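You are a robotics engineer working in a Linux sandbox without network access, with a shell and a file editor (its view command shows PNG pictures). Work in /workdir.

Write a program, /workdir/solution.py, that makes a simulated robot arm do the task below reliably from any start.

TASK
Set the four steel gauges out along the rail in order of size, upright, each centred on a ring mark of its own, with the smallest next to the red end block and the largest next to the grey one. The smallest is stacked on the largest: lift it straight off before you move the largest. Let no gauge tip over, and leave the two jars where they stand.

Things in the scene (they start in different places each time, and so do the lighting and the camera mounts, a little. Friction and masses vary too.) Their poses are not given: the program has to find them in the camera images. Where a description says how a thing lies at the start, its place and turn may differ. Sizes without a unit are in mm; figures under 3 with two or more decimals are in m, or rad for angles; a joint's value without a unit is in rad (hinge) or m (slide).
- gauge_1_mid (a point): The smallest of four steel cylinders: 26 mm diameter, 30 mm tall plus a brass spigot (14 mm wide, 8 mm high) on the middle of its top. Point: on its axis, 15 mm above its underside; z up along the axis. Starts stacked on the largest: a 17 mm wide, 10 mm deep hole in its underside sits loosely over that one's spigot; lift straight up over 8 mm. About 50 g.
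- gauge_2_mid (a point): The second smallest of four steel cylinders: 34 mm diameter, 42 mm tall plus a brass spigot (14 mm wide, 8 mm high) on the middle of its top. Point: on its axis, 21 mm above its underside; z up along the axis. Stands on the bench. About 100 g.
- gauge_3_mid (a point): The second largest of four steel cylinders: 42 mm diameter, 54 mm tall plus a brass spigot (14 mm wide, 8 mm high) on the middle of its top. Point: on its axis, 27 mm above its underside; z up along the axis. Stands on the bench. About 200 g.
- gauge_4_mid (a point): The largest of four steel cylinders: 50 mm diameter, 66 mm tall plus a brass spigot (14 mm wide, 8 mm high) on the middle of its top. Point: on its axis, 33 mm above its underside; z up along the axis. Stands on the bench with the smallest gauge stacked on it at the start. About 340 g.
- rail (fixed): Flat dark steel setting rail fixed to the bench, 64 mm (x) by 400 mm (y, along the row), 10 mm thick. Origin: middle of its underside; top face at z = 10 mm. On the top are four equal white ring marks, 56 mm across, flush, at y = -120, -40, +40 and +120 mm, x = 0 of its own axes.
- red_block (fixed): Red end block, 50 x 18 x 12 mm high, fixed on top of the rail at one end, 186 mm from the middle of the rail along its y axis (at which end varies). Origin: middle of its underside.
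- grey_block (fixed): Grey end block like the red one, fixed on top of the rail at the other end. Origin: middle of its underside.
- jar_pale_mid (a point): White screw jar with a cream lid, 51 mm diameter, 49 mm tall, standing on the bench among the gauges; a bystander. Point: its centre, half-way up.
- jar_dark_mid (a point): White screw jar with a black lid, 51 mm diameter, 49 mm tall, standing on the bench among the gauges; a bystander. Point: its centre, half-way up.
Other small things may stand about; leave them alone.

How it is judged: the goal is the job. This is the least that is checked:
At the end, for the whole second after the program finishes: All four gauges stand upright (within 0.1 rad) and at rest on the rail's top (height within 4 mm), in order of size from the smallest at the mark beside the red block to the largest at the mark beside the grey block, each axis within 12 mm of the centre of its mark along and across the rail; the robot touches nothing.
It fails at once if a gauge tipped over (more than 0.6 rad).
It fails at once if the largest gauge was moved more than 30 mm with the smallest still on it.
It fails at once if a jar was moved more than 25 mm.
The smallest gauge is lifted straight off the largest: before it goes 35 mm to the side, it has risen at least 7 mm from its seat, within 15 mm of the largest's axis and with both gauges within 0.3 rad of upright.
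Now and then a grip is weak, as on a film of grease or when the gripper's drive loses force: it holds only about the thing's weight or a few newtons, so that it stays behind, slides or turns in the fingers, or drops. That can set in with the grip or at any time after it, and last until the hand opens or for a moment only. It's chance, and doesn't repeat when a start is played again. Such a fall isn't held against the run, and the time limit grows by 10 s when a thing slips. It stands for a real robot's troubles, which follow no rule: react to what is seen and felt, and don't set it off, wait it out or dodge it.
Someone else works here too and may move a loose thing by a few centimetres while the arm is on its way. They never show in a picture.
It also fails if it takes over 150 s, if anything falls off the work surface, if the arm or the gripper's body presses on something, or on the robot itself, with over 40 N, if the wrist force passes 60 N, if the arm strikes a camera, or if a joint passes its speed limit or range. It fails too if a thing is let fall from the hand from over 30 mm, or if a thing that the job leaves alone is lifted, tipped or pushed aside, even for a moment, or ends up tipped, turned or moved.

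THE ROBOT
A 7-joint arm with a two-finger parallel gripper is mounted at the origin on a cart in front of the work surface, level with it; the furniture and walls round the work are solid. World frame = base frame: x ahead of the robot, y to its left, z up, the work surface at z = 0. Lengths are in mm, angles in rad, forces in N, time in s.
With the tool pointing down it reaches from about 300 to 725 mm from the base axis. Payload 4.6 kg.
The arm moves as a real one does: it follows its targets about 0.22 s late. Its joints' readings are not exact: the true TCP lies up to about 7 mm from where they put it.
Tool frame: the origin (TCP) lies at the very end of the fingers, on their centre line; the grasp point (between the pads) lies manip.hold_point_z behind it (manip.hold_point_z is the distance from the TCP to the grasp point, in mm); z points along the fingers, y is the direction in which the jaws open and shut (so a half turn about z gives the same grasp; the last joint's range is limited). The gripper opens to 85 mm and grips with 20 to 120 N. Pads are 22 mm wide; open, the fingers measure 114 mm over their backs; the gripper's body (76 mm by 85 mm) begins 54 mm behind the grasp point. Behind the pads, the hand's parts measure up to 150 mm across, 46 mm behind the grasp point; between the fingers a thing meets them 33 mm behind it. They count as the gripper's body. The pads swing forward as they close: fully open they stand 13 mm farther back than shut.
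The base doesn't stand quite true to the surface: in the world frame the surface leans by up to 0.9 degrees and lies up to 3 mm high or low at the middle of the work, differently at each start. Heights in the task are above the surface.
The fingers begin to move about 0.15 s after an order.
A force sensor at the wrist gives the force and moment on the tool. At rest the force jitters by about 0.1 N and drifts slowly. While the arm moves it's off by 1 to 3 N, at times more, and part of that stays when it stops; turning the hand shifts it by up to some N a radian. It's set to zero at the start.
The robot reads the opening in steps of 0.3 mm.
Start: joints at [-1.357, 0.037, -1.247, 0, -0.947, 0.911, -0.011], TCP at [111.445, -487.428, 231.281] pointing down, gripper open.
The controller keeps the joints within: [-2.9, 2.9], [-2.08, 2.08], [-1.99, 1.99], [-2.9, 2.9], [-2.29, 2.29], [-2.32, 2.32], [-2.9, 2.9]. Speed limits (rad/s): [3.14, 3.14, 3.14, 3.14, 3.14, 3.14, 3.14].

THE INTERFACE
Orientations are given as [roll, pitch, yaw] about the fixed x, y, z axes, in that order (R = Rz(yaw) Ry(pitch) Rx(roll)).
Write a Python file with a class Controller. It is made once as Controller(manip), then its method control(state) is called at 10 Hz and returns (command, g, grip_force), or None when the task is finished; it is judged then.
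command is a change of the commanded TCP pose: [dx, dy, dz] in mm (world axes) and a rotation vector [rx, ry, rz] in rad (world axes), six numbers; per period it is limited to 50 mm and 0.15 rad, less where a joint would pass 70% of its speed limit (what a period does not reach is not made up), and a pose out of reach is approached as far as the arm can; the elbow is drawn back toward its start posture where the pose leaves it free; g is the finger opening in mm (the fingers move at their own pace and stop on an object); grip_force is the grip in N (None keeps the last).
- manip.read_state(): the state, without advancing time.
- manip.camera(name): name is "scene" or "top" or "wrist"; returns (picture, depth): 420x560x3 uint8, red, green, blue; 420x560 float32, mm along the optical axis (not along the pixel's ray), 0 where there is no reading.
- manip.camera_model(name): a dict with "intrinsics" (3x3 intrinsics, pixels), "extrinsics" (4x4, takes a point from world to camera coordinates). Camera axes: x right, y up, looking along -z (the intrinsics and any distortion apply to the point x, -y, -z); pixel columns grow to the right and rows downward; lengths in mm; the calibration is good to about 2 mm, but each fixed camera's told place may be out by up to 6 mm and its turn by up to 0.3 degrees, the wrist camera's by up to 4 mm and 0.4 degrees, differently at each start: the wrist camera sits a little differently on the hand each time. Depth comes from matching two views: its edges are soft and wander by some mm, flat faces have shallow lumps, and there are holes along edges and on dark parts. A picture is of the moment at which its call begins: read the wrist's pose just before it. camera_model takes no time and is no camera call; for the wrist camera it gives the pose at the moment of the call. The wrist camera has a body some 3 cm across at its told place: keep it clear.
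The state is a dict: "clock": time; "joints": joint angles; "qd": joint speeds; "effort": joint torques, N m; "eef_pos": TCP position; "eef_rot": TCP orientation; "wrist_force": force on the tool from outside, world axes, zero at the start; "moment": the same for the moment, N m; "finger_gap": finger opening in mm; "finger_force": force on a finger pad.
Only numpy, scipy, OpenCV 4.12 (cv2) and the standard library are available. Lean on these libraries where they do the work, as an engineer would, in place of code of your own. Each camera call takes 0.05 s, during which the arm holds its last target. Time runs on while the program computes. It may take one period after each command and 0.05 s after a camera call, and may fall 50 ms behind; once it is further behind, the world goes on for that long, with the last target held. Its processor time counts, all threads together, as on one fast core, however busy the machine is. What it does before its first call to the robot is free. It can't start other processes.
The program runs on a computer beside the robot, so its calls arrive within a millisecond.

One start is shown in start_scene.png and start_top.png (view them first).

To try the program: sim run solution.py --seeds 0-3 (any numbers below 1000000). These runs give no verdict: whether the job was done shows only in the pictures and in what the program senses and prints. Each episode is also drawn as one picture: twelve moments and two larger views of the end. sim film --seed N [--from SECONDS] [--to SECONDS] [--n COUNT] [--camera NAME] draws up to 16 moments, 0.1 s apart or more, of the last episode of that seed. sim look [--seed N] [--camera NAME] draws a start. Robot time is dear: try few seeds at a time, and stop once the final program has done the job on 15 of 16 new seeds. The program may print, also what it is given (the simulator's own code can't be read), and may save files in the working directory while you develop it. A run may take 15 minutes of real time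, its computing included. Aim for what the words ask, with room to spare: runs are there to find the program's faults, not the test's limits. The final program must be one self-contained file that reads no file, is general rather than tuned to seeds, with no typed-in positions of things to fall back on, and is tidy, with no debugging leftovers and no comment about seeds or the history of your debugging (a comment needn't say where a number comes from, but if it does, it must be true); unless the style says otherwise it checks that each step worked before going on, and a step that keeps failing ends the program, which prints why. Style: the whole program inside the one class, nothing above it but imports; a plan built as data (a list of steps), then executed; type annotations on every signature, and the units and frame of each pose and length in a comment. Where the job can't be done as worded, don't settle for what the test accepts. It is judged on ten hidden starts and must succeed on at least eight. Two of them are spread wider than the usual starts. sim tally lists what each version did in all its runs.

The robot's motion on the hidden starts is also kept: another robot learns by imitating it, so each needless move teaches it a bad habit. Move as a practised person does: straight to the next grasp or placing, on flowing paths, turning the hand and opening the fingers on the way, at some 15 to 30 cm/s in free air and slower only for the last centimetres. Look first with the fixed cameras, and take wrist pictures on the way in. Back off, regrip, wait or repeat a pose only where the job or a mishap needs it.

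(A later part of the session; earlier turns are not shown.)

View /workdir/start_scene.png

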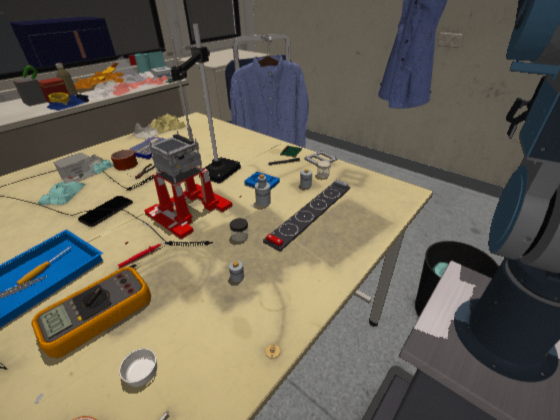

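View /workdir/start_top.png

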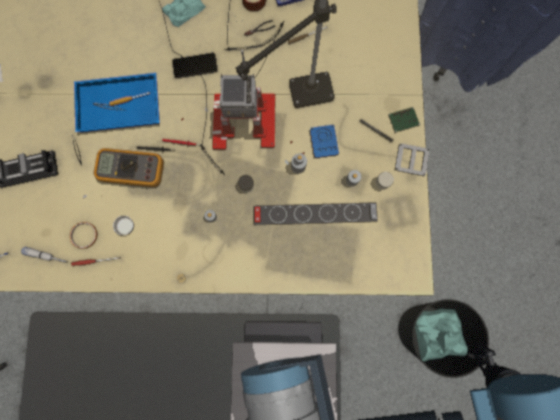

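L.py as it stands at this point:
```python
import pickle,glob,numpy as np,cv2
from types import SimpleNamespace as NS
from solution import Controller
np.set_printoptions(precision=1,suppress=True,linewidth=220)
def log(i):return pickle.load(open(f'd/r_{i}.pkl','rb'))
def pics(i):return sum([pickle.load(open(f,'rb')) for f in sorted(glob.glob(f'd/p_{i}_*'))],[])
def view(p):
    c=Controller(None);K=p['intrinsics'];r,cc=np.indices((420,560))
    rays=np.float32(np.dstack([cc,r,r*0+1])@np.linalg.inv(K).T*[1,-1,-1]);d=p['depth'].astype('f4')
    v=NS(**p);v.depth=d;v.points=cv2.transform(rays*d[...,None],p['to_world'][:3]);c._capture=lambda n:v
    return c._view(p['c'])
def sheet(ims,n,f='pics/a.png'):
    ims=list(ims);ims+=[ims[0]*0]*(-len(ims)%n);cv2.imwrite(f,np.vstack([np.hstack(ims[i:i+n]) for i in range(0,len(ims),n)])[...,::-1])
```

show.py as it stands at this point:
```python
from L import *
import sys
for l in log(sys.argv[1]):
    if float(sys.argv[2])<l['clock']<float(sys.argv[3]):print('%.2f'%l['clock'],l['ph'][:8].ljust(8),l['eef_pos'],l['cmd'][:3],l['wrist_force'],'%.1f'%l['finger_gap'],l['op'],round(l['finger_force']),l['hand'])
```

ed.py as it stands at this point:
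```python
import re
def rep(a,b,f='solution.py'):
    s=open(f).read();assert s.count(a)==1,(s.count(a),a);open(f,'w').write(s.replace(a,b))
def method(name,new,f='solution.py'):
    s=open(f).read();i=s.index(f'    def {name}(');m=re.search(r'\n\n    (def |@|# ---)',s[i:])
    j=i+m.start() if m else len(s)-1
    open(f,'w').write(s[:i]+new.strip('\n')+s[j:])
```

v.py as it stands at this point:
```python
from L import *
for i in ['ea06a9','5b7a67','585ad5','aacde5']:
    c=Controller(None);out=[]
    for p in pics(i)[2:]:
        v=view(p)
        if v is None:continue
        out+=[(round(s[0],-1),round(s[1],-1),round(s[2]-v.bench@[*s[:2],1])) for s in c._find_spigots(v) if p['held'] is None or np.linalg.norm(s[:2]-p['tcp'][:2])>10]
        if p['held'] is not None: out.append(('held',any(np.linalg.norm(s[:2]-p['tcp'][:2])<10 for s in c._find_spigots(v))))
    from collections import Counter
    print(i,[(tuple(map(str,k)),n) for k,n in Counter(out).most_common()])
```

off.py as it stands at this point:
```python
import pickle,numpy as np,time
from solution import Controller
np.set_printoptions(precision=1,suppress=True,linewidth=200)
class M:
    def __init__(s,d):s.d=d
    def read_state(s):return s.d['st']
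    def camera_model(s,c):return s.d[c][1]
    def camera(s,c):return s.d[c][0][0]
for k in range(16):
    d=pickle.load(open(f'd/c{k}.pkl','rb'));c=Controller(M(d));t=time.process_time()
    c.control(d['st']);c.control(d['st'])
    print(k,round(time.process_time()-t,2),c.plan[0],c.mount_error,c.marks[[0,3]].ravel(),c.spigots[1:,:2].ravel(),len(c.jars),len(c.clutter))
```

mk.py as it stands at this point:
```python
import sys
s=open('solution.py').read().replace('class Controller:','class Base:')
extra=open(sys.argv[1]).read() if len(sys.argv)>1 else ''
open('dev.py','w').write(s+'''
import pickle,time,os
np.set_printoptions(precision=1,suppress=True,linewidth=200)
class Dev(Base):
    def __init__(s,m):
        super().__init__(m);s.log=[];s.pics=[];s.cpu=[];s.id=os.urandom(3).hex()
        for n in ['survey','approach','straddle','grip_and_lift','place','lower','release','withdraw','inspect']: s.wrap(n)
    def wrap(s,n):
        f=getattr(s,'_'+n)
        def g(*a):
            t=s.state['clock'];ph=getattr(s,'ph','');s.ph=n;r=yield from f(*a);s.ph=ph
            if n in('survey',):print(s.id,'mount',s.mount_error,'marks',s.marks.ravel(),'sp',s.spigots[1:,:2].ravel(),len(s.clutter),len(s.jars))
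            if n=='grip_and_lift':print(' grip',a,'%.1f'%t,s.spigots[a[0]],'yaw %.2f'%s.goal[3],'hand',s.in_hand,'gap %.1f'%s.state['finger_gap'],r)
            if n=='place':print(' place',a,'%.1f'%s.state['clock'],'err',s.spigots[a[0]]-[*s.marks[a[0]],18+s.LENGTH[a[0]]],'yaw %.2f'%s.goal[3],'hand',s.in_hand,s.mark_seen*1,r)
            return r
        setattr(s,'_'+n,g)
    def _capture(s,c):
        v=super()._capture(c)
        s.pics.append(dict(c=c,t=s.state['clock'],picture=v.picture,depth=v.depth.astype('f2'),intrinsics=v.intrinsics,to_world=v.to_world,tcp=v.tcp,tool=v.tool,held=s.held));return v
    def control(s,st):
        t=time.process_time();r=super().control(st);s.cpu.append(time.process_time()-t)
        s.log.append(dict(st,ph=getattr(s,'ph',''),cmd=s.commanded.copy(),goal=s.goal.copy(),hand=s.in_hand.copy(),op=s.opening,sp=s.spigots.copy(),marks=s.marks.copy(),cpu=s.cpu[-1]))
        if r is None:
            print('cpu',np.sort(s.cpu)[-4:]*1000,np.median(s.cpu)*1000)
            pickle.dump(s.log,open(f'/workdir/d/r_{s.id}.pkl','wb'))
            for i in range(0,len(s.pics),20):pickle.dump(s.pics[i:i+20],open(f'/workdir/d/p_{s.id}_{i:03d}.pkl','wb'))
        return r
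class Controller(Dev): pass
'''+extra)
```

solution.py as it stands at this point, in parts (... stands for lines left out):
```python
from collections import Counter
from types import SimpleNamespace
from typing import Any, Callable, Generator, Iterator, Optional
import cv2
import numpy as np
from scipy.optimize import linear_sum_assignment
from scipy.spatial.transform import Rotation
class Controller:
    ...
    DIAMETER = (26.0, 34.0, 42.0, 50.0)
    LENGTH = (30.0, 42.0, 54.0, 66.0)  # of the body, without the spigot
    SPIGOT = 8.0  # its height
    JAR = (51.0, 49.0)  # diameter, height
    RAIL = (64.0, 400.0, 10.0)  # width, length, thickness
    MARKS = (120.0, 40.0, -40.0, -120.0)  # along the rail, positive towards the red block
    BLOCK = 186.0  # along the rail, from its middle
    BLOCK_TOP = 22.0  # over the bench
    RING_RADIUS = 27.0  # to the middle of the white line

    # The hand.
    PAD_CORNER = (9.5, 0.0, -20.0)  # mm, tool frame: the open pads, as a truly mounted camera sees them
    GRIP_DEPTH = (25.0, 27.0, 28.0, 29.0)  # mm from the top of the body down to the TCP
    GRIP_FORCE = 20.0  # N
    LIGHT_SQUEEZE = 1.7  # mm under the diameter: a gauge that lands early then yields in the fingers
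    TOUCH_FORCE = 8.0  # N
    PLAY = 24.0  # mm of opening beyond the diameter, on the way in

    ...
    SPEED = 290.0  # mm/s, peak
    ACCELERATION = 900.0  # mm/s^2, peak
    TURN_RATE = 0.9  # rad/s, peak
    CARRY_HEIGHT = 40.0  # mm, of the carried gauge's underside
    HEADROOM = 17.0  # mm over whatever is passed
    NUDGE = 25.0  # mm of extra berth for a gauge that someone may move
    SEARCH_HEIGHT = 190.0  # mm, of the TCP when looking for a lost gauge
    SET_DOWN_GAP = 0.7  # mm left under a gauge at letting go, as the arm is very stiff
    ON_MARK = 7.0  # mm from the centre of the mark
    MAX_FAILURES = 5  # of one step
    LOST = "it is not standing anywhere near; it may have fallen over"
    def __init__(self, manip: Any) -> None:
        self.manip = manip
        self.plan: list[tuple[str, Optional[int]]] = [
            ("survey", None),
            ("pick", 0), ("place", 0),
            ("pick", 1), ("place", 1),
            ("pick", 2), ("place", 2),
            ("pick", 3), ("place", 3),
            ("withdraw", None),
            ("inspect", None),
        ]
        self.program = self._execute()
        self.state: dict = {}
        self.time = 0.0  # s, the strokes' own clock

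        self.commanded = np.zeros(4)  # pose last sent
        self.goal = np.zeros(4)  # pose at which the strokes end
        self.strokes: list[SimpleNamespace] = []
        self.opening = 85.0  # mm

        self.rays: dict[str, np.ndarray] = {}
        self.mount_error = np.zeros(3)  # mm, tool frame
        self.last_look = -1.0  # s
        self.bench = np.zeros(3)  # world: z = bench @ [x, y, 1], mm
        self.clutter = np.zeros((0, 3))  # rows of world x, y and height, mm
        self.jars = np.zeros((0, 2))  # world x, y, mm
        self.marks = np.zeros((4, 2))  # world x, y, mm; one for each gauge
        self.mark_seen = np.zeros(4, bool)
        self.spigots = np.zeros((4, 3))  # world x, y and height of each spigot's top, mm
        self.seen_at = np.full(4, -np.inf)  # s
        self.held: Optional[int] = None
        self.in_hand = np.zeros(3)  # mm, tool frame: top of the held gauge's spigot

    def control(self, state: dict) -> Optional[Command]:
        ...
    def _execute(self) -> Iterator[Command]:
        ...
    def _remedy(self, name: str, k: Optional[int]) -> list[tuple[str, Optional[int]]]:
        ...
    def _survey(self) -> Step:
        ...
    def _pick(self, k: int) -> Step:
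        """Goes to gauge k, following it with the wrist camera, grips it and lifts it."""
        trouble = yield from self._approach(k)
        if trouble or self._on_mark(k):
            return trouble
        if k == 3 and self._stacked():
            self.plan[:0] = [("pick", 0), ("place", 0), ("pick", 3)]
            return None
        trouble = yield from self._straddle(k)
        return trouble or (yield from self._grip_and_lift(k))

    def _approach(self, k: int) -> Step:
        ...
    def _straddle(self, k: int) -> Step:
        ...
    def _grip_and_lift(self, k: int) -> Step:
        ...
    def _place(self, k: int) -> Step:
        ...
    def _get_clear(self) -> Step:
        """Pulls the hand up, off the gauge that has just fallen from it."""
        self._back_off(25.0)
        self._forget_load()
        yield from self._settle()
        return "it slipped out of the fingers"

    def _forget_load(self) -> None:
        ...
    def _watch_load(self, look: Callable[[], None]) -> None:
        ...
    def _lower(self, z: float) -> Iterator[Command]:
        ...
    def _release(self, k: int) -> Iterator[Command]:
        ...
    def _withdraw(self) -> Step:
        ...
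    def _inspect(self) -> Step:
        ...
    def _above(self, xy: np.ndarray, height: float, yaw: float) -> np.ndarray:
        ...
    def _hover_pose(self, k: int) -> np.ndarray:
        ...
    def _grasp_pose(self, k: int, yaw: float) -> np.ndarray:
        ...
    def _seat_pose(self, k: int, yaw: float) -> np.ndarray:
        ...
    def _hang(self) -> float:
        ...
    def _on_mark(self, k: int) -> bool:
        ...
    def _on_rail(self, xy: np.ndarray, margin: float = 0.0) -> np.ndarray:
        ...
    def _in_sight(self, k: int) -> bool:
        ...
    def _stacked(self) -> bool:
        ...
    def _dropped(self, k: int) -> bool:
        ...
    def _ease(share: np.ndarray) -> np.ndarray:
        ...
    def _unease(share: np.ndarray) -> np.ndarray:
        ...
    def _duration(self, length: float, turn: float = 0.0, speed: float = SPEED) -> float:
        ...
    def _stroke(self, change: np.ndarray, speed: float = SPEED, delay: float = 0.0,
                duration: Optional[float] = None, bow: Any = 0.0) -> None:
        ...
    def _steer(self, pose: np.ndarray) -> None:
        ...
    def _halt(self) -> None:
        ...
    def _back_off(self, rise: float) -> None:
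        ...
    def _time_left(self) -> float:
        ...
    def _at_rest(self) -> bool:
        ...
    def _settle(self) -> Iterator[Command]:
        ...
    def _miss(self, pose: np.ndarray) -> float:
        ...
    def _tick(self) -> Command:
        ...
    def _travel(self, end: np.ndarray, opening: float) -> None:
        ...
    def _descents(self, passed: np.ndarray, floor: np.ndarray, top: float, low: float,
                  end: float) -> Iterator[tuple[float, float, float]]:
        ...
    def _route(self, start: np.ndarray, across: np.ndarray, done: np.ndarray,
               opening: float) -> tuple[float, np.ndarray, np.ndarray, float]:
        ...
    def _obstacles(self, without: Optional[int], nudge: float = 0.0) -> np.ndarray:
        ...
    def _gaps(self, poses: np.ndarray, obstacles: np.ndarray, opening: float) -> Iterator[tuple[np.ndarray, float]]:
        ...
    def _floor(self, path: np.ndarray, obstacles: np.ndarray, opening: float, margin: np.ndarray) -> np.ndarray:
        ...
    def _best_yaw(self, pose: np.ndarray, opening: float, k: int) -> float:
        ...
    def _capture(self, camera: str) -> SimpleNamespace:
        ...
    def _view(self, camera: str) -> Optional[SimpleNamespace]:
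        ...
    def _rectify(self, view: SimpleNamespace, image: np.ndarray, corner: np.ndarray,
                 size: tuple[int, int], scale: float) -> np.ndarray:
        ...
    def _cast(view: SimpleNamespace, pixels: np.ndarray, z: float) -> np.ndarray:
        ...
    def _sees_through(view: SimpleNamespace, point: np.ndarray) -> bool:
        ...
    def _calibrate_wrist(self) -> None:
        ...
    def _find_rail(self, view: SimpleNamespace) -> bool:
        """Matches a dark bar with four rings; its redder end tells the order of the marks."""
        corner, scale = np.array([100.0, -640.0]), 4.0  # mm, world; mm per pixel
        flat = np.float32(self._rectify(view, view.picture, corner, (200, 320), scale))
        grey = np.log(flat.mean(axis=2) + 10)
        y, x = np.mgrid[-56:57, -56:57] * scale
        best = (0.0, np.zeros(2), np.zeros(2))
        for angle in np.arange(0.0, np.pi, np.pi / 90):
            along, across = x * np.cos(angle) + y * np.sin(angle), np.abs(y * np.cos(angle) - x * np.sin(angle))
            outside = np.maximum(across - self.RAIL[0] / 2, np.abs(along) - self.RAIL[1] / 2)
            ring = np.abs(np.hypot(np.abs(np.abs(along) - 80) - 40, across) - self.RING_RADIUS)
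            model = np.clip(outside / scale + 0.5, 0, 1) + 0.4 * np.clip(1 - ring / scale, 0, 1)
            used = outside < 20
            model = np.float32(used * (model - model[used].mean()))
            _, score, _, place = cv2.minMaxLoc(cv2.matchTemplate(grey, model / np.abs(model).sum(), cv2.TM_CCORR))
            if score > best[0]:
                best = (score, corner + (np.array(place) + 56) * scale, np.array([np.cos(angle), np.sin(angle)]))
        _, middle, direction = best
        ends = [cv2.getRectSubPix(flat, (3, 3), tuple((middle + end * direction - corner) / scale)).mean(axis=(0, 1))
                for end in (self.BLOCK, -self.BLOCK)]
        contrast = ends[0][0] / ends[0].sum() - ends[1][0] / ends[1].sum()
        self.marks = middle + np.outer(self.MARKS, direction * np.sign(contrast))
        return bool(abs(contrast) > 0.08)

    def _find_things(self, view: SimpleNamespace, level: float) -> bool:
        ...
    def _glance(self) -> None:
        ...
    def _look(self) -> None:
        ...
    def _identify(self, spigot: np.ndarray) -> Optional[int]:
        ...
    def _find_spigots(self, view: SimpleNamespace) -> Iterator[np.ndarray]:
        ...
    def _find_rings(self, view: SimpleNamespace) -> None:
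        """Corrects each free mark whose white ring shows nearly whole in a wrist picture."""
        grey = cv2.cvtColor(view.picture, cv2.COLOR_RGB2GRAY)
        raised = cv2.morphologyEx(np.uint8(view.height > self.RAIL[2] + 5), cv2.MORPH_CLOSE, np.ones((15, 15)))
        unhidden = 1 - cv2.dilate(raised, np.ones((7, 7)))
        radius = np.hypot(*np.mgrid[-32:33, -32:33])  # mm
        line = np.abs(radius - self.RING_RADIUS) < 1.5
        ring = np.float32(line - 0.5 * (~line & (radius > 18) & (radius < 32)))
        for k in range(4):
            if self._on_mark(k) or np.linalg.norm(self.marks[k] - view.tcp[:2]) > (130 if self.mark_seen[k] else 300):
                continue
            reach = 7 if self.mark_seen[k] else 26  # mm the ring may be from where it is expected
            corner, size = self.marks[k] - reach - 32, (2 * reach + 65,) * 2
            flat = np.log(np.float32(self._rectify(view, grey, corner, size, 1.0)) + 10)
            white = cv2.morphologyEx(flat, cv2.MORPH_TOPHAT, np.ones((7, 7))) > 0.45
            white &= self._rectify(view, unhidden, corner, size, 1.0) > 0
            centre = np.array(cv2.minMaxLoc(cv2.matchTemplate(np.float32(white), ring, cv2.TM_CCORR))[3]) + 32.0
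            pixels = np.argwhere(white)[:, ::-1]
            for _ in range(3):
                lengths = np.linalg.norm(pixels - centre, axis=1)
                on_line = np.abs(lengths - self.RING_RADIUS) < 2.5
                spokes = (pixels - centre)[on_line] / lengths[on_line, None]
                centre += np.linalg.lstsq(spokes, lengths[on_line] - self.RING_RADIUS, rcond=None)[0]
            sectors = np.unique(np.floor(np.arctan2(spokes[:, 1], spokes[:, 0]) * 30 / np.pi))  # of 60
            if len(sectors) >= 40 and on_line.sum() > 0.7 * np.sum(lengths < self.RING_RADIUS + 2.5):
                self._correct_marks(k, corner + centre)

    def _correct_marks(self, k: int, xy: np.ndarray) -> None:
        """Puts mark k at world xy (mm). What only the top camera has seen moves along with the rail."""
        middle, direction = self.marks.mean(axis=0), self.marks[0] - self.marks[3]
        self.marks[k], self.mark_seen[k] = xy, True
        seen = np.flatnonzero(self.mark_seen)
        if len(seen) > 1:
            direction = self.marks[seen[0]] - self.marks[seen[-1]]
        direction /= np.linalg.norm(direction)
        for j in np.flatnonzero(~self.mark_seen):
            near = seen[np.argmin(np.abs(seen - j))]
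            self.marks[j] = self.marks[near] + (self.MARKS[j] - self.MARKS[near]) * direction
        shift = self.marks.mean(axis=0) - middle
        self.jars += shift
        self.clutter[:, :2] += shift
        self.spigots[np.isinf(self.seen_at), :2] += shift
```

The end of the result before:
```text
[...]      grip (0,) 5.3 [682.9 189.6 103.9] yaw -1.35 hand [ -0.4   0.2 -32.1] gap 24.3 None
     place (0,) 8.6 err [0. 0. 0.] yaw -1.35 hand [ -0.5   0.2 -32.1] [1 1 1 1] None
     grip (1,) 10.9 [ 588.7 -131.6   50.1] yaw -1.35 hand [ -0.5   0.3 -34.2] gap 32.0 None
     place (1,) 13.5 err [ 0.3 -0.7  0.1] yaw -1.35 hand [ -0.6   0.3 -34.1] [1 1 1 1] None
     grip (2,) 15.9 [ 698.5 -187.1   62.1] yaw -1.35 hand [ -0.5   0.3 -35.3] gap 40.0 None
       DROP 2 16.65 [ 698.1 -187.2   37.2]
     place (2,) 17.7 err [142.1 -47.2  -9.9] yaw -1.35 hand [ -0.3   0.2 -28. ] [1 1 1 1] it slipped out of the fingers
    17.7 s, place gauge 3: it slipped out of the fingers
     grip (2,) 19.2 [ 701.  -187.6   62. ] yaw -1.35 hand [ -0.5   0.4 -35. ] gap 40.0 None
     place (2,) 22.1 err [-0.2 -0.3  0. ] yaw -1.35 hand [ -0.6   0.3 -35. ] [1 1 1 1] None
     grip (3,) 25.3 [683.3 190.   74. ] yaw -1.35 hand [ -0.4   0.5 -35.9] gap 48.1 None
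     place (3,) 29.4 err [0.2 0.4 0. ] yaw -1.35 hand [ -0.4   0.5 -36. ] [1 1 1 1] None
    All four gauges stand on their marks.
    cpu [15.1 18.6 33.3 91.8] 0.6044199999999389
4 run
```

```bash
cd /workdir; python3 - <<'E'
from L import *
ims=[]
for i,ts in [('16cf48',[16.1,16.4,16.6,26.8,27.1,27.4,28,28.6,29.5])]:
    P=pics(i);ims+=[min(P,key=lambda p:abs(p['t']-t))['picture'] for t in ts]
sheet(ims,3)
E
python3 show.py 16cf48 15.4 17; python3 show.py 16cf48 26.5 28
```

View /workdir/pics/a.png

```text
15.50 grip_and [460.4  -4.6  30.5] [460.4  -4.3  29.9] [-0.1  0.1  0. ] 37.4 26.0 0 [  0.8   6.6 -13.5]
15.60 grip_and [460.6  -4.6  30.5] [460.4  -4.3  33.7] [-2.8 -0.  16.3] 32.0 26.0 21 [  0.   0. -35.]
15.70 grip_and [460.6  -4.6  30.5] [460.4  -4.3  42.7] [-3.3  0.2 16.5] 32.0 26.0 21 [ -0.2   0.4 -34.4]
15.85 grip_and [460.5  -4.5  31.4] [460.4  -4.3  57.2] [ 0.1  0.1 -1.4] 32.0 26.0 20 [ -0.2   0.4 -34.4]
15.95 place    [460.2  -4.5  35.8] [456.7  -4.3  59.3] [-0.1  0.6 -1.8] 32.0 26.0 20 [ -0.2   0.4 -34.2]
16.10 place    [460.5  -4.6  48.9] [444.8  -4.3  48.2] [-0.1  0.4 -0.9] 32.0 26.0 20 [ -0.2   0.4 -34.2]
16.25 place    [458.7  -4.5  56.4] [436.3  -4.7  66.5] [0.8 0.4 0.2] 37.1 26.0 0 [  0.3  -6.6 -10.7]
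16.40 place    [452.8  -4.4  54.9] [436.3  -4.7  79.9] [ 4.7 -0.5 15.6] 26.4 26.0 9 [  0.3  -6.6 -10.7]
16.50 place    [444.9  -4.2  57.5] [436.3  -4.7  79.9] [ 0.1 -0.2 -1.2] 25.9 26.0 0 [  0.3  -6.6 -10.7]
16.60 place    [439.4  -4.4  66.5] [436.3  -4.7  79.9] [-0.  -0.4  0. ] 25.9 26.0 0 [  0.3  -6.6 -10.7]
16.70 place    [437.8  -4.6  74.1] [436.3  -4.7  79.9] [0.  0.2 0. ] 25.9 26.0 0 [  0.3  -6.6 -10.7]
16.80 approach [437.   -4.7  77.6] [436.3  -4.7  80.8] [0.2 0.2 0.3] 25.9 26.0 0 [  0.3  -6.6 -10.7]
16.95 straddle [436.4  -4.9  79.3] [438.8  -4.9  79. ] [ 0.4 -0.3 -0.2] 25.9 58.0 0 [  0.3  -6.6 -10.7]
26.65 place    [531.7  12.2  75.1] [460.4  58.6  77.2] [ 0.4  0.1 -2.6] 40.0 34.0 20 [ -0.6   0.4 -35.2]
26.80 place    [505.4  32.5  79.9] [437.8  68.4  69.3] [ 0.8 -1.  -1.6] 40.0 34.0 20 [ -0.6   0.4 -35.3]
26.95 place    [477.6  49.8  79.7] [424.6  72.9  96. ] [0.4 0.1 0.8] 44.9 34.0 0 [-1.7  0.2  2.8]
27.10 release  [452.4  62.2  74.9] [423.   73.4  89.3] [ 0.4  0.6 -1. ] 45.1 66.0 0 [-1.7  0.2  2.8]
27.25 release  [435.   69.7  85.8] [423.4  73.8  83.9] [-0.3 -0.6  0.7] 34.2 66.0 0 [-1.7  0.2  2.8]
27.35 release  [428.7  71.9  89.7] [423.4  73.8  80.3] [-0.1 -0.   0.6] 39.8 66.0 0 [-1.7  0.2  2.8]
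27.45 approach [425.5  72.9  87.8] [423.4  73.8  82.1] [-0.2  0.3  0.2] 54.7 66.0 0 [-1.7  0.2  2.8]
27.60 approach [423.1  73.2  83. ] [423.4  73.8  91.3] [-0.3  0.5 -0.4] 65.9 66.0 0 [-1.7  0.2  2.8]
27.70 approach [423.2  73.4  82.2] [424.2  74.8  92.4] [0.5 0.1 0.2] 65.9 66.0 0 [-1.7  0.2  2.8]
27.85 approach [423.7  73.6  86.8] [429.1  81.5  92.4] [ 0.2  0.7 -0.4] 65.9 66.0 0 [-1.7  0.2  2.8]
27.95 approach [424.   74.1  90. ] [430.1  82.8  92.4] [-0.2 -0.2 -0.3] 65.9 66.0 0 [-1.7  0.2  2.8]
```

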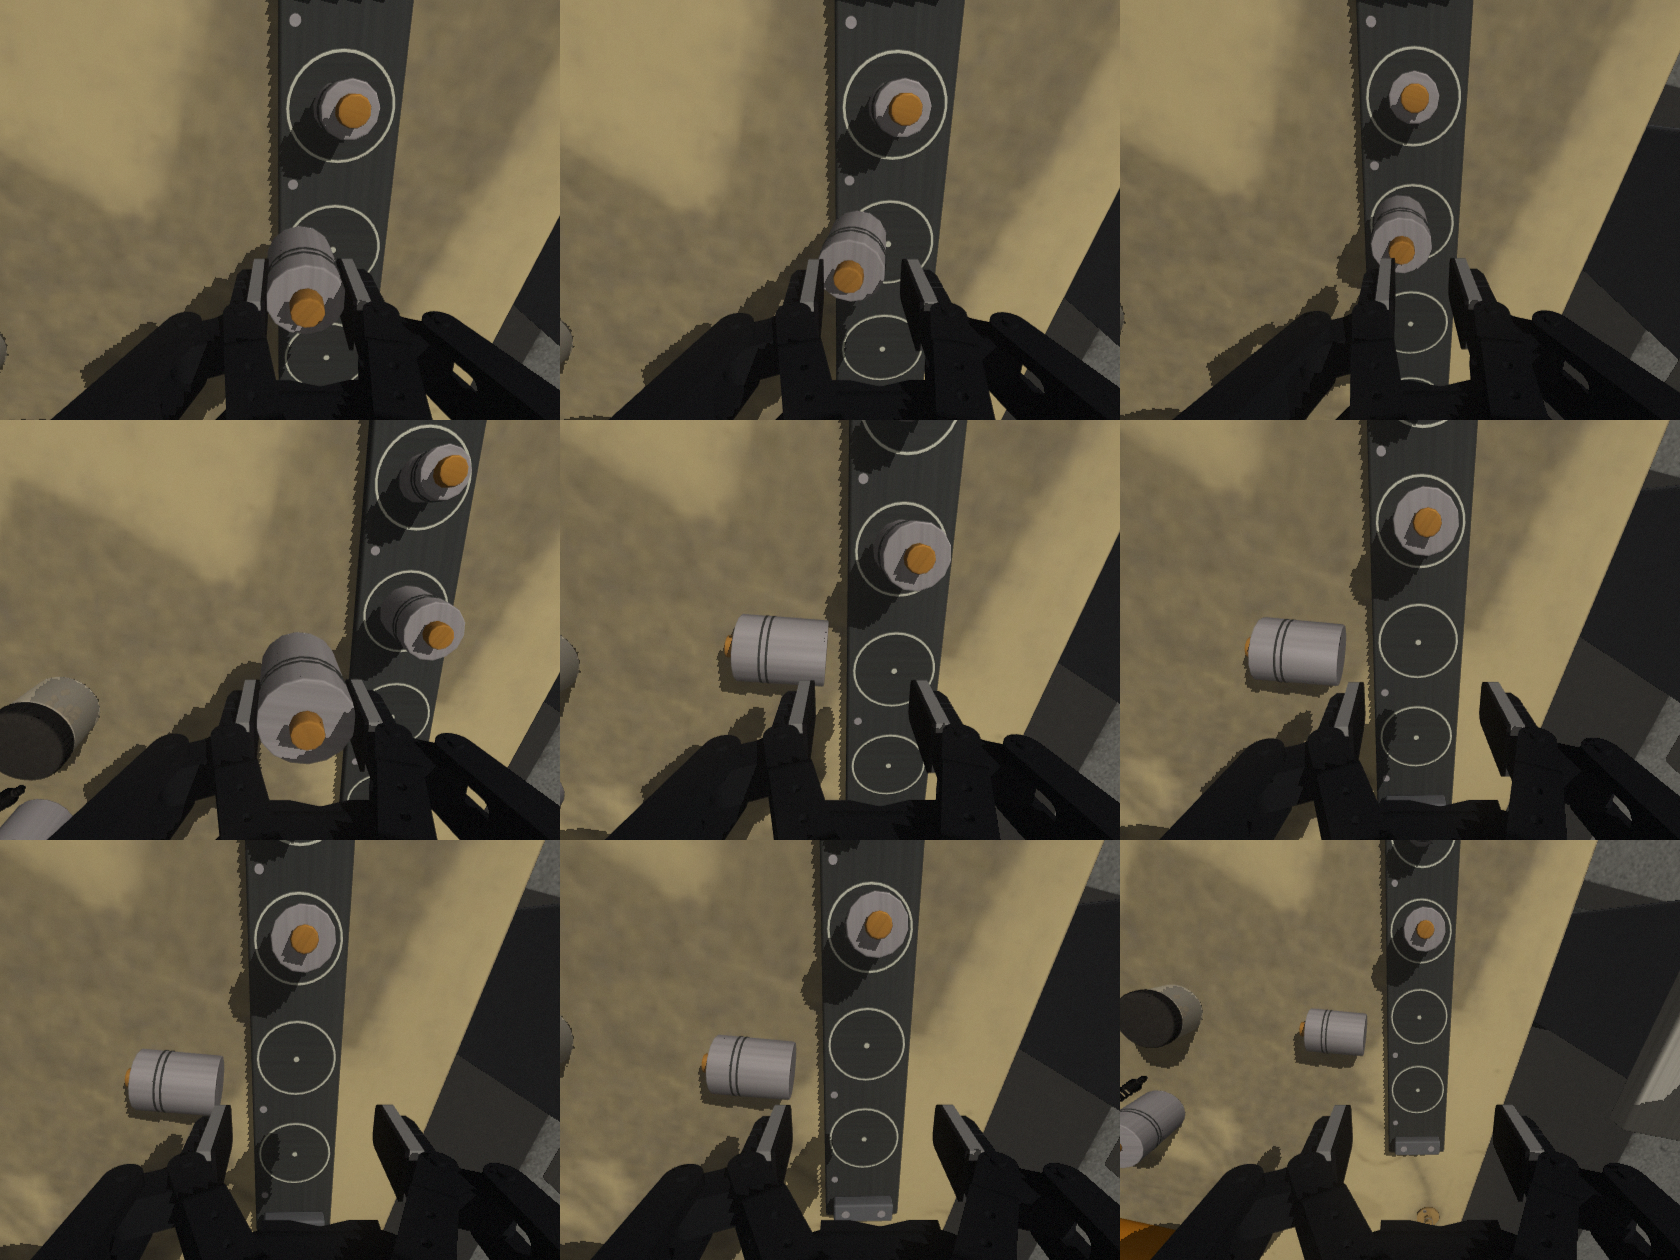

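```bash
cd /workdir; cat > e8.py <<'E'
from ed import *
rep('''        if k == 3 and self._stacked():
            self.plan[:0] = [("pick", 0), ("place", 0), ("pick", 3)]
            return None
''','')
rep('''        self._back_off(25.0)
        self._forget_load()
''','''        self._back_off(25.0)
        self.opening = self.DIAMETER[self.held] + self.PLAY
        self._forget_load()
''')
rep("np.array([100.0, -640.0]), 4.0","np.array([60.0, -700.0]), 4.0")
rep("corner, (200, 320), scale","corner, (210, 350), scale")
E
python3 e8.py; rm -f d/p_*; python3 mk.py; sim run dev.py --seeds 25-28 | grep -v "drawn\|printed" | tee o.txt
cat > v.py <<'E'
from L import *
import re
ids=re.findall(r'(\w{6}) mount',open('o.txt').read());rows=[]
for i in ids:
    L=log(i);p=np.array([l['eef_pos'] for l in L]);t=np.array([l['clock'] for l in L]);v=np.linalg.norm(np.diff(p,axis=0),axis=1)/np.diff(t)
    a=np.full((400,1700,3),255,'u1')
    f=lambda q:(int(250-q[1]*.5),int(400-q[0]*.5))
    for j in range(len(p)-1):
        c=(200,0,0) if L[j]['ph'] in('place','lower') else (0,0,200)
        cv2.line(a,f(p[j]),f(p[j+1]),c,1);X=lambda j:int(520+t[j]*36)
        cv2.line(a,(X(j),int(390-p[j,2]*1.6)),(X(j+1),int(390-p[j+1,2]*1.6)),c,2)
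        if j:cv2.line(a,(X(j-1),int(390-v[j-1])),(X(j),int(390-v[j])),(0,150,0),1)
    for m in L[-1]['marks']:cv2.circle(a,f(m),14,(0,0,0))
    rows.append(a)
    S=[]
    for q in pics(i)[2:-1:3]:
        w=view(q)
        if w is None:continue
        hsv=cv2.cvtColor(w.picture,cv2.COLOR_RGB2HSV)
        for s in Controller(None)._find_spigots(w):
            d=np.linalg.norm(w.points[...,:2]-s[:2],axis=2);dz=w.points[...,2]-s[2]
            S.append([*np.median(hsv[(d<5)&(abs(dz)<3)],0),np.percentile(hsv[(d<5)&(abs(dz)<3)][:,1],5),np.median(hsv[(abs(d-10.5)<1.5)&(abs(dz+8)<3)][:,1])])
    print(i,np.min(S,0),np.max(S,0))
sheet(rows,1)
E
python3 v.py
cat > v2.py <<'E'
import pickle,numpy as np,cv2
from solution import Controller
exec(open('off.py').read().split('for k in')[0])
mt=cv2.matchTemplate
for k in range(16):
    d=pickle.load(open(f'd/c{k}.pkl','rb'));c=Controller(M(d));R=[]
    cv2.matchTemplate=lambda *a:(R.append(mt(*a)),R[-1])[1]
    c._find_rail(c._view('top'));m=np.max(R,0);b=m.max();i=np.unravel_index(m.argmax(),m.shape);cv2.circle(m,(int(i[1]),int(i[0])),50,0,-1)
    print('%.2f'%(m.max()/b),end=' ')
E
python3 v2.py
```

View /workdir/pics/a.png

```text
seed 25: ran (26.5 s)
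  peaks (forces smoothed over 0.04 s; joint_speed as a share of its limit): {'wrist_N': 14.26, 'joint_speed': 0.3}
    c71624 mount [-1.1 -2.3  0.3] marks [403.6 -59.7 409.2  20.1 414.8  99.9 420.4 179.7] sp [511.6 -90.9 626.7  45.6 533.  227.8] 463 2
     grip (0,) 5.2 [544.1 234.5 103.7] yaw -1.35 hand [ -0.2   0.1 -32.7] gap 24.3 None
     place (0,) 8.9 err [ 0.5  0.3 -0.2] yaw -1.35 hand [ -0.3   0.  -32.6] [1 1 1 1] None
     grip (1,) 10.9 [522.3 -93.9  49.8] yaw -1.54 hand [ -0.4  -0.  -34.3] gap 32.0 None
     place (1,) 13.6 err [-0.5 -1.8 -0.2] yaw -1.54 hand [ -0.4  -0.  -34.3] [1 1 1 1] None
     grip (2,) 16.0 [638.2  48.5  61.8] yaw -1.54 hand [ -0.1   0.  -35. ] gap 40.0 None
     place (2,) 18.9 err [ 0.1 -0.6 -0.3] yaw -1.54 hand [ -0.1   0.  -34.9] [1 1 1 1] None
     grip (3,) 21.4 [544.2 234.4  73.8] yaw -1.54 hand [ -0.1   0.  -35.7] gap 48.1 None
     place (3,) 24.0 err [ 0.1 -0.3 -0.3] yaw -1.54 hand [ -0.1   0.1 -35.7] [1 1 1 1] None
    All four gauges stand on their marks.
    cpu [15.2 16.4 44.8 91.2] 3.571937999999941
seed 26: ran (28.95 s)
  peaks (forces smoothed over 0.04 s; joint_speed as a share of its limit): {'wrist_N': 14.41, 'joint_speed': 0.32}
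    f89829 mount [-2.6 -0.7  0.2] marks [435.5 179.3 443.8  99.8 452.2  20.2 460.5 -59.3] sp [ 539.3 -143.6  546.1   82.1  528.9  309.4] 442 2
     grip (0,) 5.6 [539.9 314.2 104.3] yaw -1.35 hand [ -0.9   0.2 -32.3] gap 24.0 None
     place (0,) 8.5 err [ 0.3 -0.2  0. ] yaw -1.35 hand [ -0.9   0.2 -32.3] [1 1 1 0] None
     grip (1,) 11.7 [ 553.9 -152.3   50.1] yaw -0.95 hand [ -1.2   0.1 -34.2] gap 32.0 None
     place (1,) 14.8 err [-0.1 -0.5  0. ] yaw -0.95 hand [ -1.1   0.1 -34.3] [1 1 1 1] None
     grip (2,) 16.8 [556.4  81.7  62.1] yaw -0.95 hand [ -0.9   0.2 -35.6] gap 40.0 None
     place (2,) 19.4 err [0.4 0.4 0.1] yaw -0.95 hand [ -0.8   0.2 -35.7] [1 1 1 1] None
     grip (3,) 22.5 [539.7 314.   74.2] yaw -0.95 hand [ -0.4   0.3 -36.1] gap 48.1 None
     place (3,) 26.4 err [0.  0.7 0.1] yaw -0.95 hand [ -0.5   0.3 -36. ] [1 1 1 1] None
    All four gauges stand on their marks.
    cpu [15.  15.1 38.6 95.3] 2.402041999999993
seed 27: ran (30.7 s)
  peaks (forces smoothed over 0.04 s; joint_speed as a share of its limit): {'wrist_N': 14.55, 'joint_speed': 0.43}; upsets: ['gauge_2 was moved 32 mm at 1.8 s']
    5d0633 mount [0.6 2.2 1.7] marks [507.6 -43.7 513.2  36.1 518.8 115.9 524.4 195.7] sp [ 496.4 -293.3  594.1  381.4  577.8 -253.8] 422 2
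     grip (0,) 3.5 [ 579.4 -257.1  104.1] yaw -1.35 hand [ -0.8   0.4 -32.2] gap 24.3 None
     place (0,) 6.6 err [-0.4 -0.5  0. ] yaw -1.35 hand [ -0.8   0.4 -32.3] [0 0 0 0] None
     grip (1,) 9.2 [ 468.5 -276.8   50. ] yaw -0.76 hand [ -0.4   0.4 -34.2] gap 32.0 None
     place (1,) 12.7 err [-0.7 -1.3  0. ] yaw -0.76 hand [ -0.3   0.4 -34.3] [0 1 0 0] None
     grip (2,) 15.7 [596.8 382.6  62.1] yaw -0.17 hand [ -0.4   0.3 -30.5] gap 60.9 it stayed behind
    16.8 s, pick gauge 3: it stayed behind
     grip (2,) 17.4 [596.7 382.7  62.1] yaw -0.17 hand [ -0.3   0.5 -35.1] gap 40.0 None
     place (2,) 20.6 err [0.4 0.5 0. ] yaw -0.17 hand [ -0.4   0.5 -35.1] [0 1 1 1] None
     grip (3,) 23.8 [ 579.  -258.3   74.1] yaw -0.17 hand [ -0.8   0.3 -36. ] gap 48.1 None
     place (3,) 28.2 err [-0.3 -1.5  0.1] yaw -0.76 hand [ -0.7   0.3 -36.1] [0 1 1 1] None
    All four gauges stand on their marks.
    cpu [14.8 14.8 43.9 94. ] 0.5647800000001535
seed 28: ran (26.6 s)
  peaks (forces smoothed over 0.04 s; joint_speed as a share of its limit): {'wrist_N': 19.53, 'joint_speed': 0.28}
    4dc9f6 mount [ 2.2 -1.8  1.9] marks [ 555.1 -157.4  571.7  -79.1  588.3   -0.9  604.9   77.4] sp [ 620.6  207.6  634.7 -211.8  513.7   71.9] 425 2
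     grip (0,) 4.5 [522.1  64.4 103.9] yaw -1.35 hand [ -0.5   0.3 -32.5] gap 24.3 None
     place (0,) 7.9 err [ 0.8  0.6 -0.1] yaw -1.35 hand [ -0.6   0.3 -32.5] [1 1 1 1] None
     grip (1,) 10.9 [629.6 206.1  49.9] yaw -1.35 hand [ -0.4   0.4 -34.3] gap 32.0 None
     place (1,) 14.2 err [ 0.9  0.5 -0.1] yaw -1.35 hand [ -0.6   0.3 -34.2] [1 1 1 1] None
     grip (2,) 16.4 [ 640.4 -222.1   61.9] yaw -1.35 hand [ -0.7   0.4 -34.6] gap 40.0 None
     place (2,) 19.4 err [-0.1 -0.5 -0.1] yaw -1.35 hand [ -0.7   0.4 -34.6] [1 1 1 1] None
     grip (3,) 21.6 [522.5  64.5  73.8] yaw -1.35 hand [ -0.6   0.4 -36.1] gap 48.1 None
     place (3,) 24.1 err [-0.5  0.5 -0.1] yaw -1.35 hand [ -0.6   0.4 -36.2] [1 1 1 1] None
    All four gauges stand on their marks.
    cpu [14.8 17.6 41.  90. ] 6.4014704999999505
4 run
c71624 [ 18. 177.  96. 163.  29.] [ 19. 186. 219. 180.  34.]
f89829 [ 18. 169.  91. 142.   3.] [ 21.  183.  234.  177.8   6. ]
5d0633 [ 17. 179.  59. 176.  10.] [ 19. 190. 211. 184.  12.]
4dc9f6 [ 19. 168.  59. 163.   4.] [ 20. 182. 222. 174.   9.]
0.74 0.76 0.70 0.75 0.78 0.56 0.70 0.83 0.73 0.63 0.74 0.70 0.77 0.61 0.58 0.50
```

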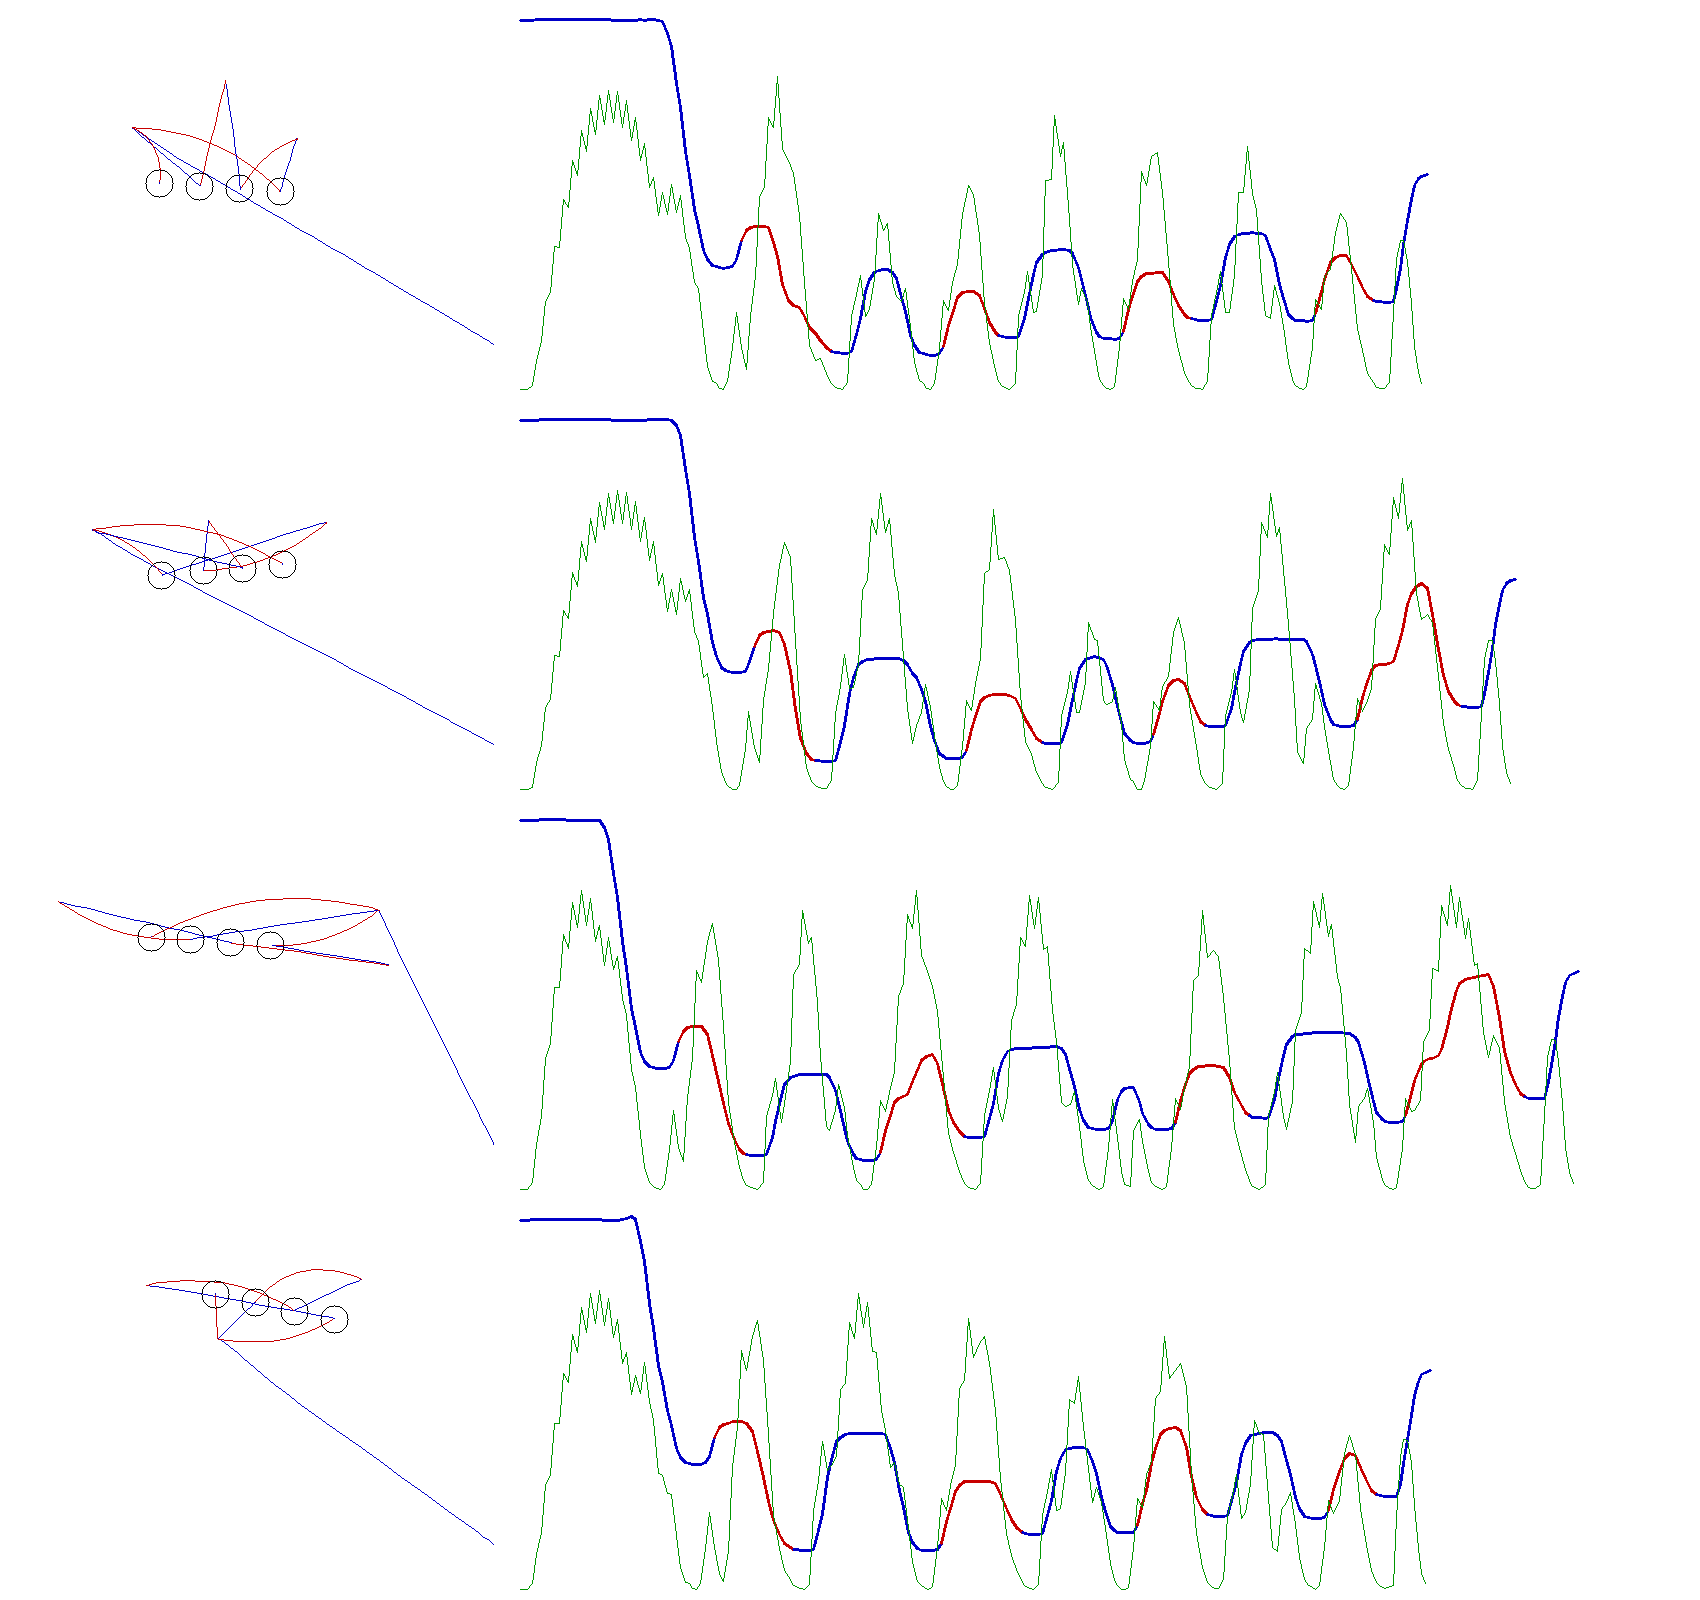

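```bash
cd /workdir; cat > e9.py <<'E'
from ed import *
rep('''        grey = np.log(flat.mean(axis=2) + 10)
        y, x''','''        grey = np.log(flat.mean(axis=2) + 10)
        low = self._rectify(view, cv2.medianBlur(np.uint8(np.abs(view.height) < 30), 5), corner, (210, 350), scale) > 0
        grey[~low] = np.median(grey[low])
        y, x''')
rep('''        """Corrects each free mark whose white ring shows nearly whole in a wrist picture."""''','''        """Corrects the marks from their white rings in a wrist picture. A short arc
        serves for a mark close by, until its ring has been seen nearly whole."""''')
rep('''            if self._on_mark(k) or np.linalg.norm(self.marks[k] - view.tcp[:2]) > (130 if self.mark_seen[k] else 300):
                continue
            reach = 7 if self.mark_seen[k] else 26''','''            distance = np.linalg.norm(self.marks[k] - view.tcp[:2])
            known = self.ring_seen[k] >= self.WHOLE_RING
            if distance > (130 if known else 300) or (known and self._on_mark(k)):
                continue
            reach = 8 if known else 26''')
rep('''            sectors = np.unique(np.floor(np.arctan2(spokes[:, 1], spokes[:, 0]) * 30 / np.pi))  # of 60
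            if len(sectors) >= 40 and on_line.sum() > 0.7 * np.sum(lengths < self.RING_RADIUS + 2.5):
                self._correct_marks(k, corner + centre)
''','''            share = len(np.unique(np.floor(np.arctan2(spokes[:, 1], spokes[:, 0]) * 30 / np.pi))) / 60
            needed = np.clip(self.ring_seen[k], self.SHORT_ARC, self.WHOLE_RING) if distance < 70 else self.WHOLE_RING
            if share >= needed and on_line.sum() > 0.7 * np.sum(lengths < self.RING_RADIUS + 2.5):
                self.ring_seen[k] = share
                self._correct_marks(k, corner + centre)
''')
rep("self.mark_seen = np.zeros(4, bool)","self.ring_seen = np.zeros(4)  # share of its ring from which each mark was last measured")
rep('''        self.marks[k], self.mark_seen[k] = xy, True
        seen = np.flatnonzero(self.mark_seen)''','''        self.marks[k] = xy
        seen = np.flatnonzero(self.ring_seen)''')
rep("np.flatnonzero(~self.mark_seen)","np.flatnonzero(self.ring_seen == 0)")
rep("\n    # The hand.","    SHORT_ARC, WHOLE_RING = 0.27, 0.66  # shares of a ring that must show\n\n    # The hand.")
E
python3 e9.py; sed -i 's/s.mark_seen\*1/(s.ring_seen*100).astype(int)/' mk.py; python3 v2.py; echo; python3 off.py | head -4
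cat > v.py <<'E'
from L import *
import re
for i in re.findall(r'(\w{6}) mount',open('o.txt').read()):
    L=log(i);P=pics(i);print(i,'final-top',(L[-1]['marks']-L[1]['marks']).ravel())
    for k in range(4):
        out=[]
        for p in P[2:-1]:
            if p['held']!=k or np.linalg.norm(p['tcp'][:2]-L[-1]['marks'][k])>70:continue
            c=Controller(None);c.marks=L[1]['marks'].copy();c._correct_marks=lambda j,xy:j==k and out.append('%d%%:%s'%(c.ring_seen[k]*100,xy-L[-1]['marks'][k]))
            n=len(out);c._find_rings(view(p))
            if n==len(out):out.append('-')
        print('  ',k,*out)
E
python3 v.py
```

```text
0.45 0.46 0.45 0.43 0.44 0.43 0.44 0.42 0.43 0.47 0.41 0.52 0.41 0.43 0.43 0.44 
0 0.1 ('place', 0) [-1.5  1.7 -0.4] [ 387.1 -253.4  436.9  -18.6] [ 709.2   77.4  529.2 -303.   547.7 -114.1] 2 426
1 0.1 ('place', 0) [-2.5  0.5  0.9] [ 471.2 -142.2  512.8   94.2] [ 540.5  223.5  637.6   88.8  598.  -130. ] 2 435
2 0.09 ('place', 0) [ 0.9  0.3 -0.4] [ 452.2 -239.9  443.8   -0.1] [557.7 381.9 651.5 130.9 559.5 -79.8] 2 452
3 0.09 ('place', 0) [-0.6 -2.5 -0.4] [448.5 -99.3 423.5 139.3] [569.3 380.  618.5  52.1 588.3 147.9] 2 422
c71624 final-top [12.8 -0.6 12.9  0.3 13.2  0.5 13.2  1.6]
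   0 100%:[0.4 0.3] 73%:[ 0. -0.] 61%:[-0.2 -0.1] 60%:[-0.2 -0. ] 56%:[-0.3 -0. ] 53%:[-0.3 -0. ]
   1 - 41%:[ 0.1 -0.6] 46%:[ 0.1 -0.3] 50%:[ 0.1 -0.2]
   2 66%:[0. 0.] 48%:[0.  0.3] 46%:[-0.   0.6] 58%:[-0.1  0.7]
   3 75%:[ 0.1 -0. ] 51%:[-0.   0.1] 40%:[-0.1  0.3] 38%:[-0.2  0.4] 33%:[-0.2  0.2]
f89829 final-top [13.6 -3.  14.2 -6.2 10.7 -4.5 11.1 -5.9]
   0 91%:[ 0.  -0.1] 73%:[ 0.  -0.1] 58%:[0.4 0.6] 53%:[0.6 1. ]
   1 31%:[-1.2  5.1] 30%:[-0.9  4.5] 53%:[-0.9  3.7] 53%:[-0.9  3.4] 50%:[-0.9  3.3]
   2 91%:[-0.1 -0. ] 61%:[ 0.1 -0.4] 50%:[ 0.8 -0.2] 56%:[1.4 0.3] 58%:[1.6 0.6]
   3 96%:[-0.   0.3] 85%:[-0. -0.] 63%:[ 0.1 -0. ] 51%:[0.4 0.5] 43%:[0.4 0.8] 41%:[0.4 1. ]
5d0633 final-top [0.8 2.2 1.  2.2 1.7 2.5 1.3 2.1]
   0 - - 43%:[-0.4 -0.5] 46%:[-0.4 -0.4]
   1 70%:[-0.6 -0.5] 55%:[-0.2 -0.3] 51%:[-0.2 -0.3] 56%:[ 0.1 -0.1] 56%:[ 0.3 -0.1] 55%:[ 0.3 -0. ]
   2 100%:[0. 0.] 58%:[-0.1 -0.3] 53%:[-0.2 -0.4] 56%:[-0.2 -0.2]
   3 - 28%:[1.  0.9] 36%:[1.2 1.1] 41%:[1.1 1.3] 41%:[1.  1.4] 40%:[1.  1.5] 36%:[1.  1.6]
4dc9f6 final-top [  6.4 -10.7   6.3 -10.    6.6  -9.3   6.5  -8.6]
   0 100%:[0.6 0.4] 100%:[0.2 0.2] 70%:[0. 0.] 58%:[-0. -0.] 55%:[-0.1 -0. ]
   1 100%:[0.6 0.2] 75%:[ 0.2 -0.1] 61%:[ 0.2 -0.2] 56%:[ 0.1 -0.1] 53%:[ 0.1 -0.1]
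   2 - 30%:[-0.3 -0.4] 53%:[-0.1 -0.3] 56%:[-0.2 -0.1]
   3 100%:[-0.   0.2] 66%:[0.1 0. ] 53%:[ 0. -0.] 46%:[-0.1 -0.1] 45%:[-0.3 -0.2]
```

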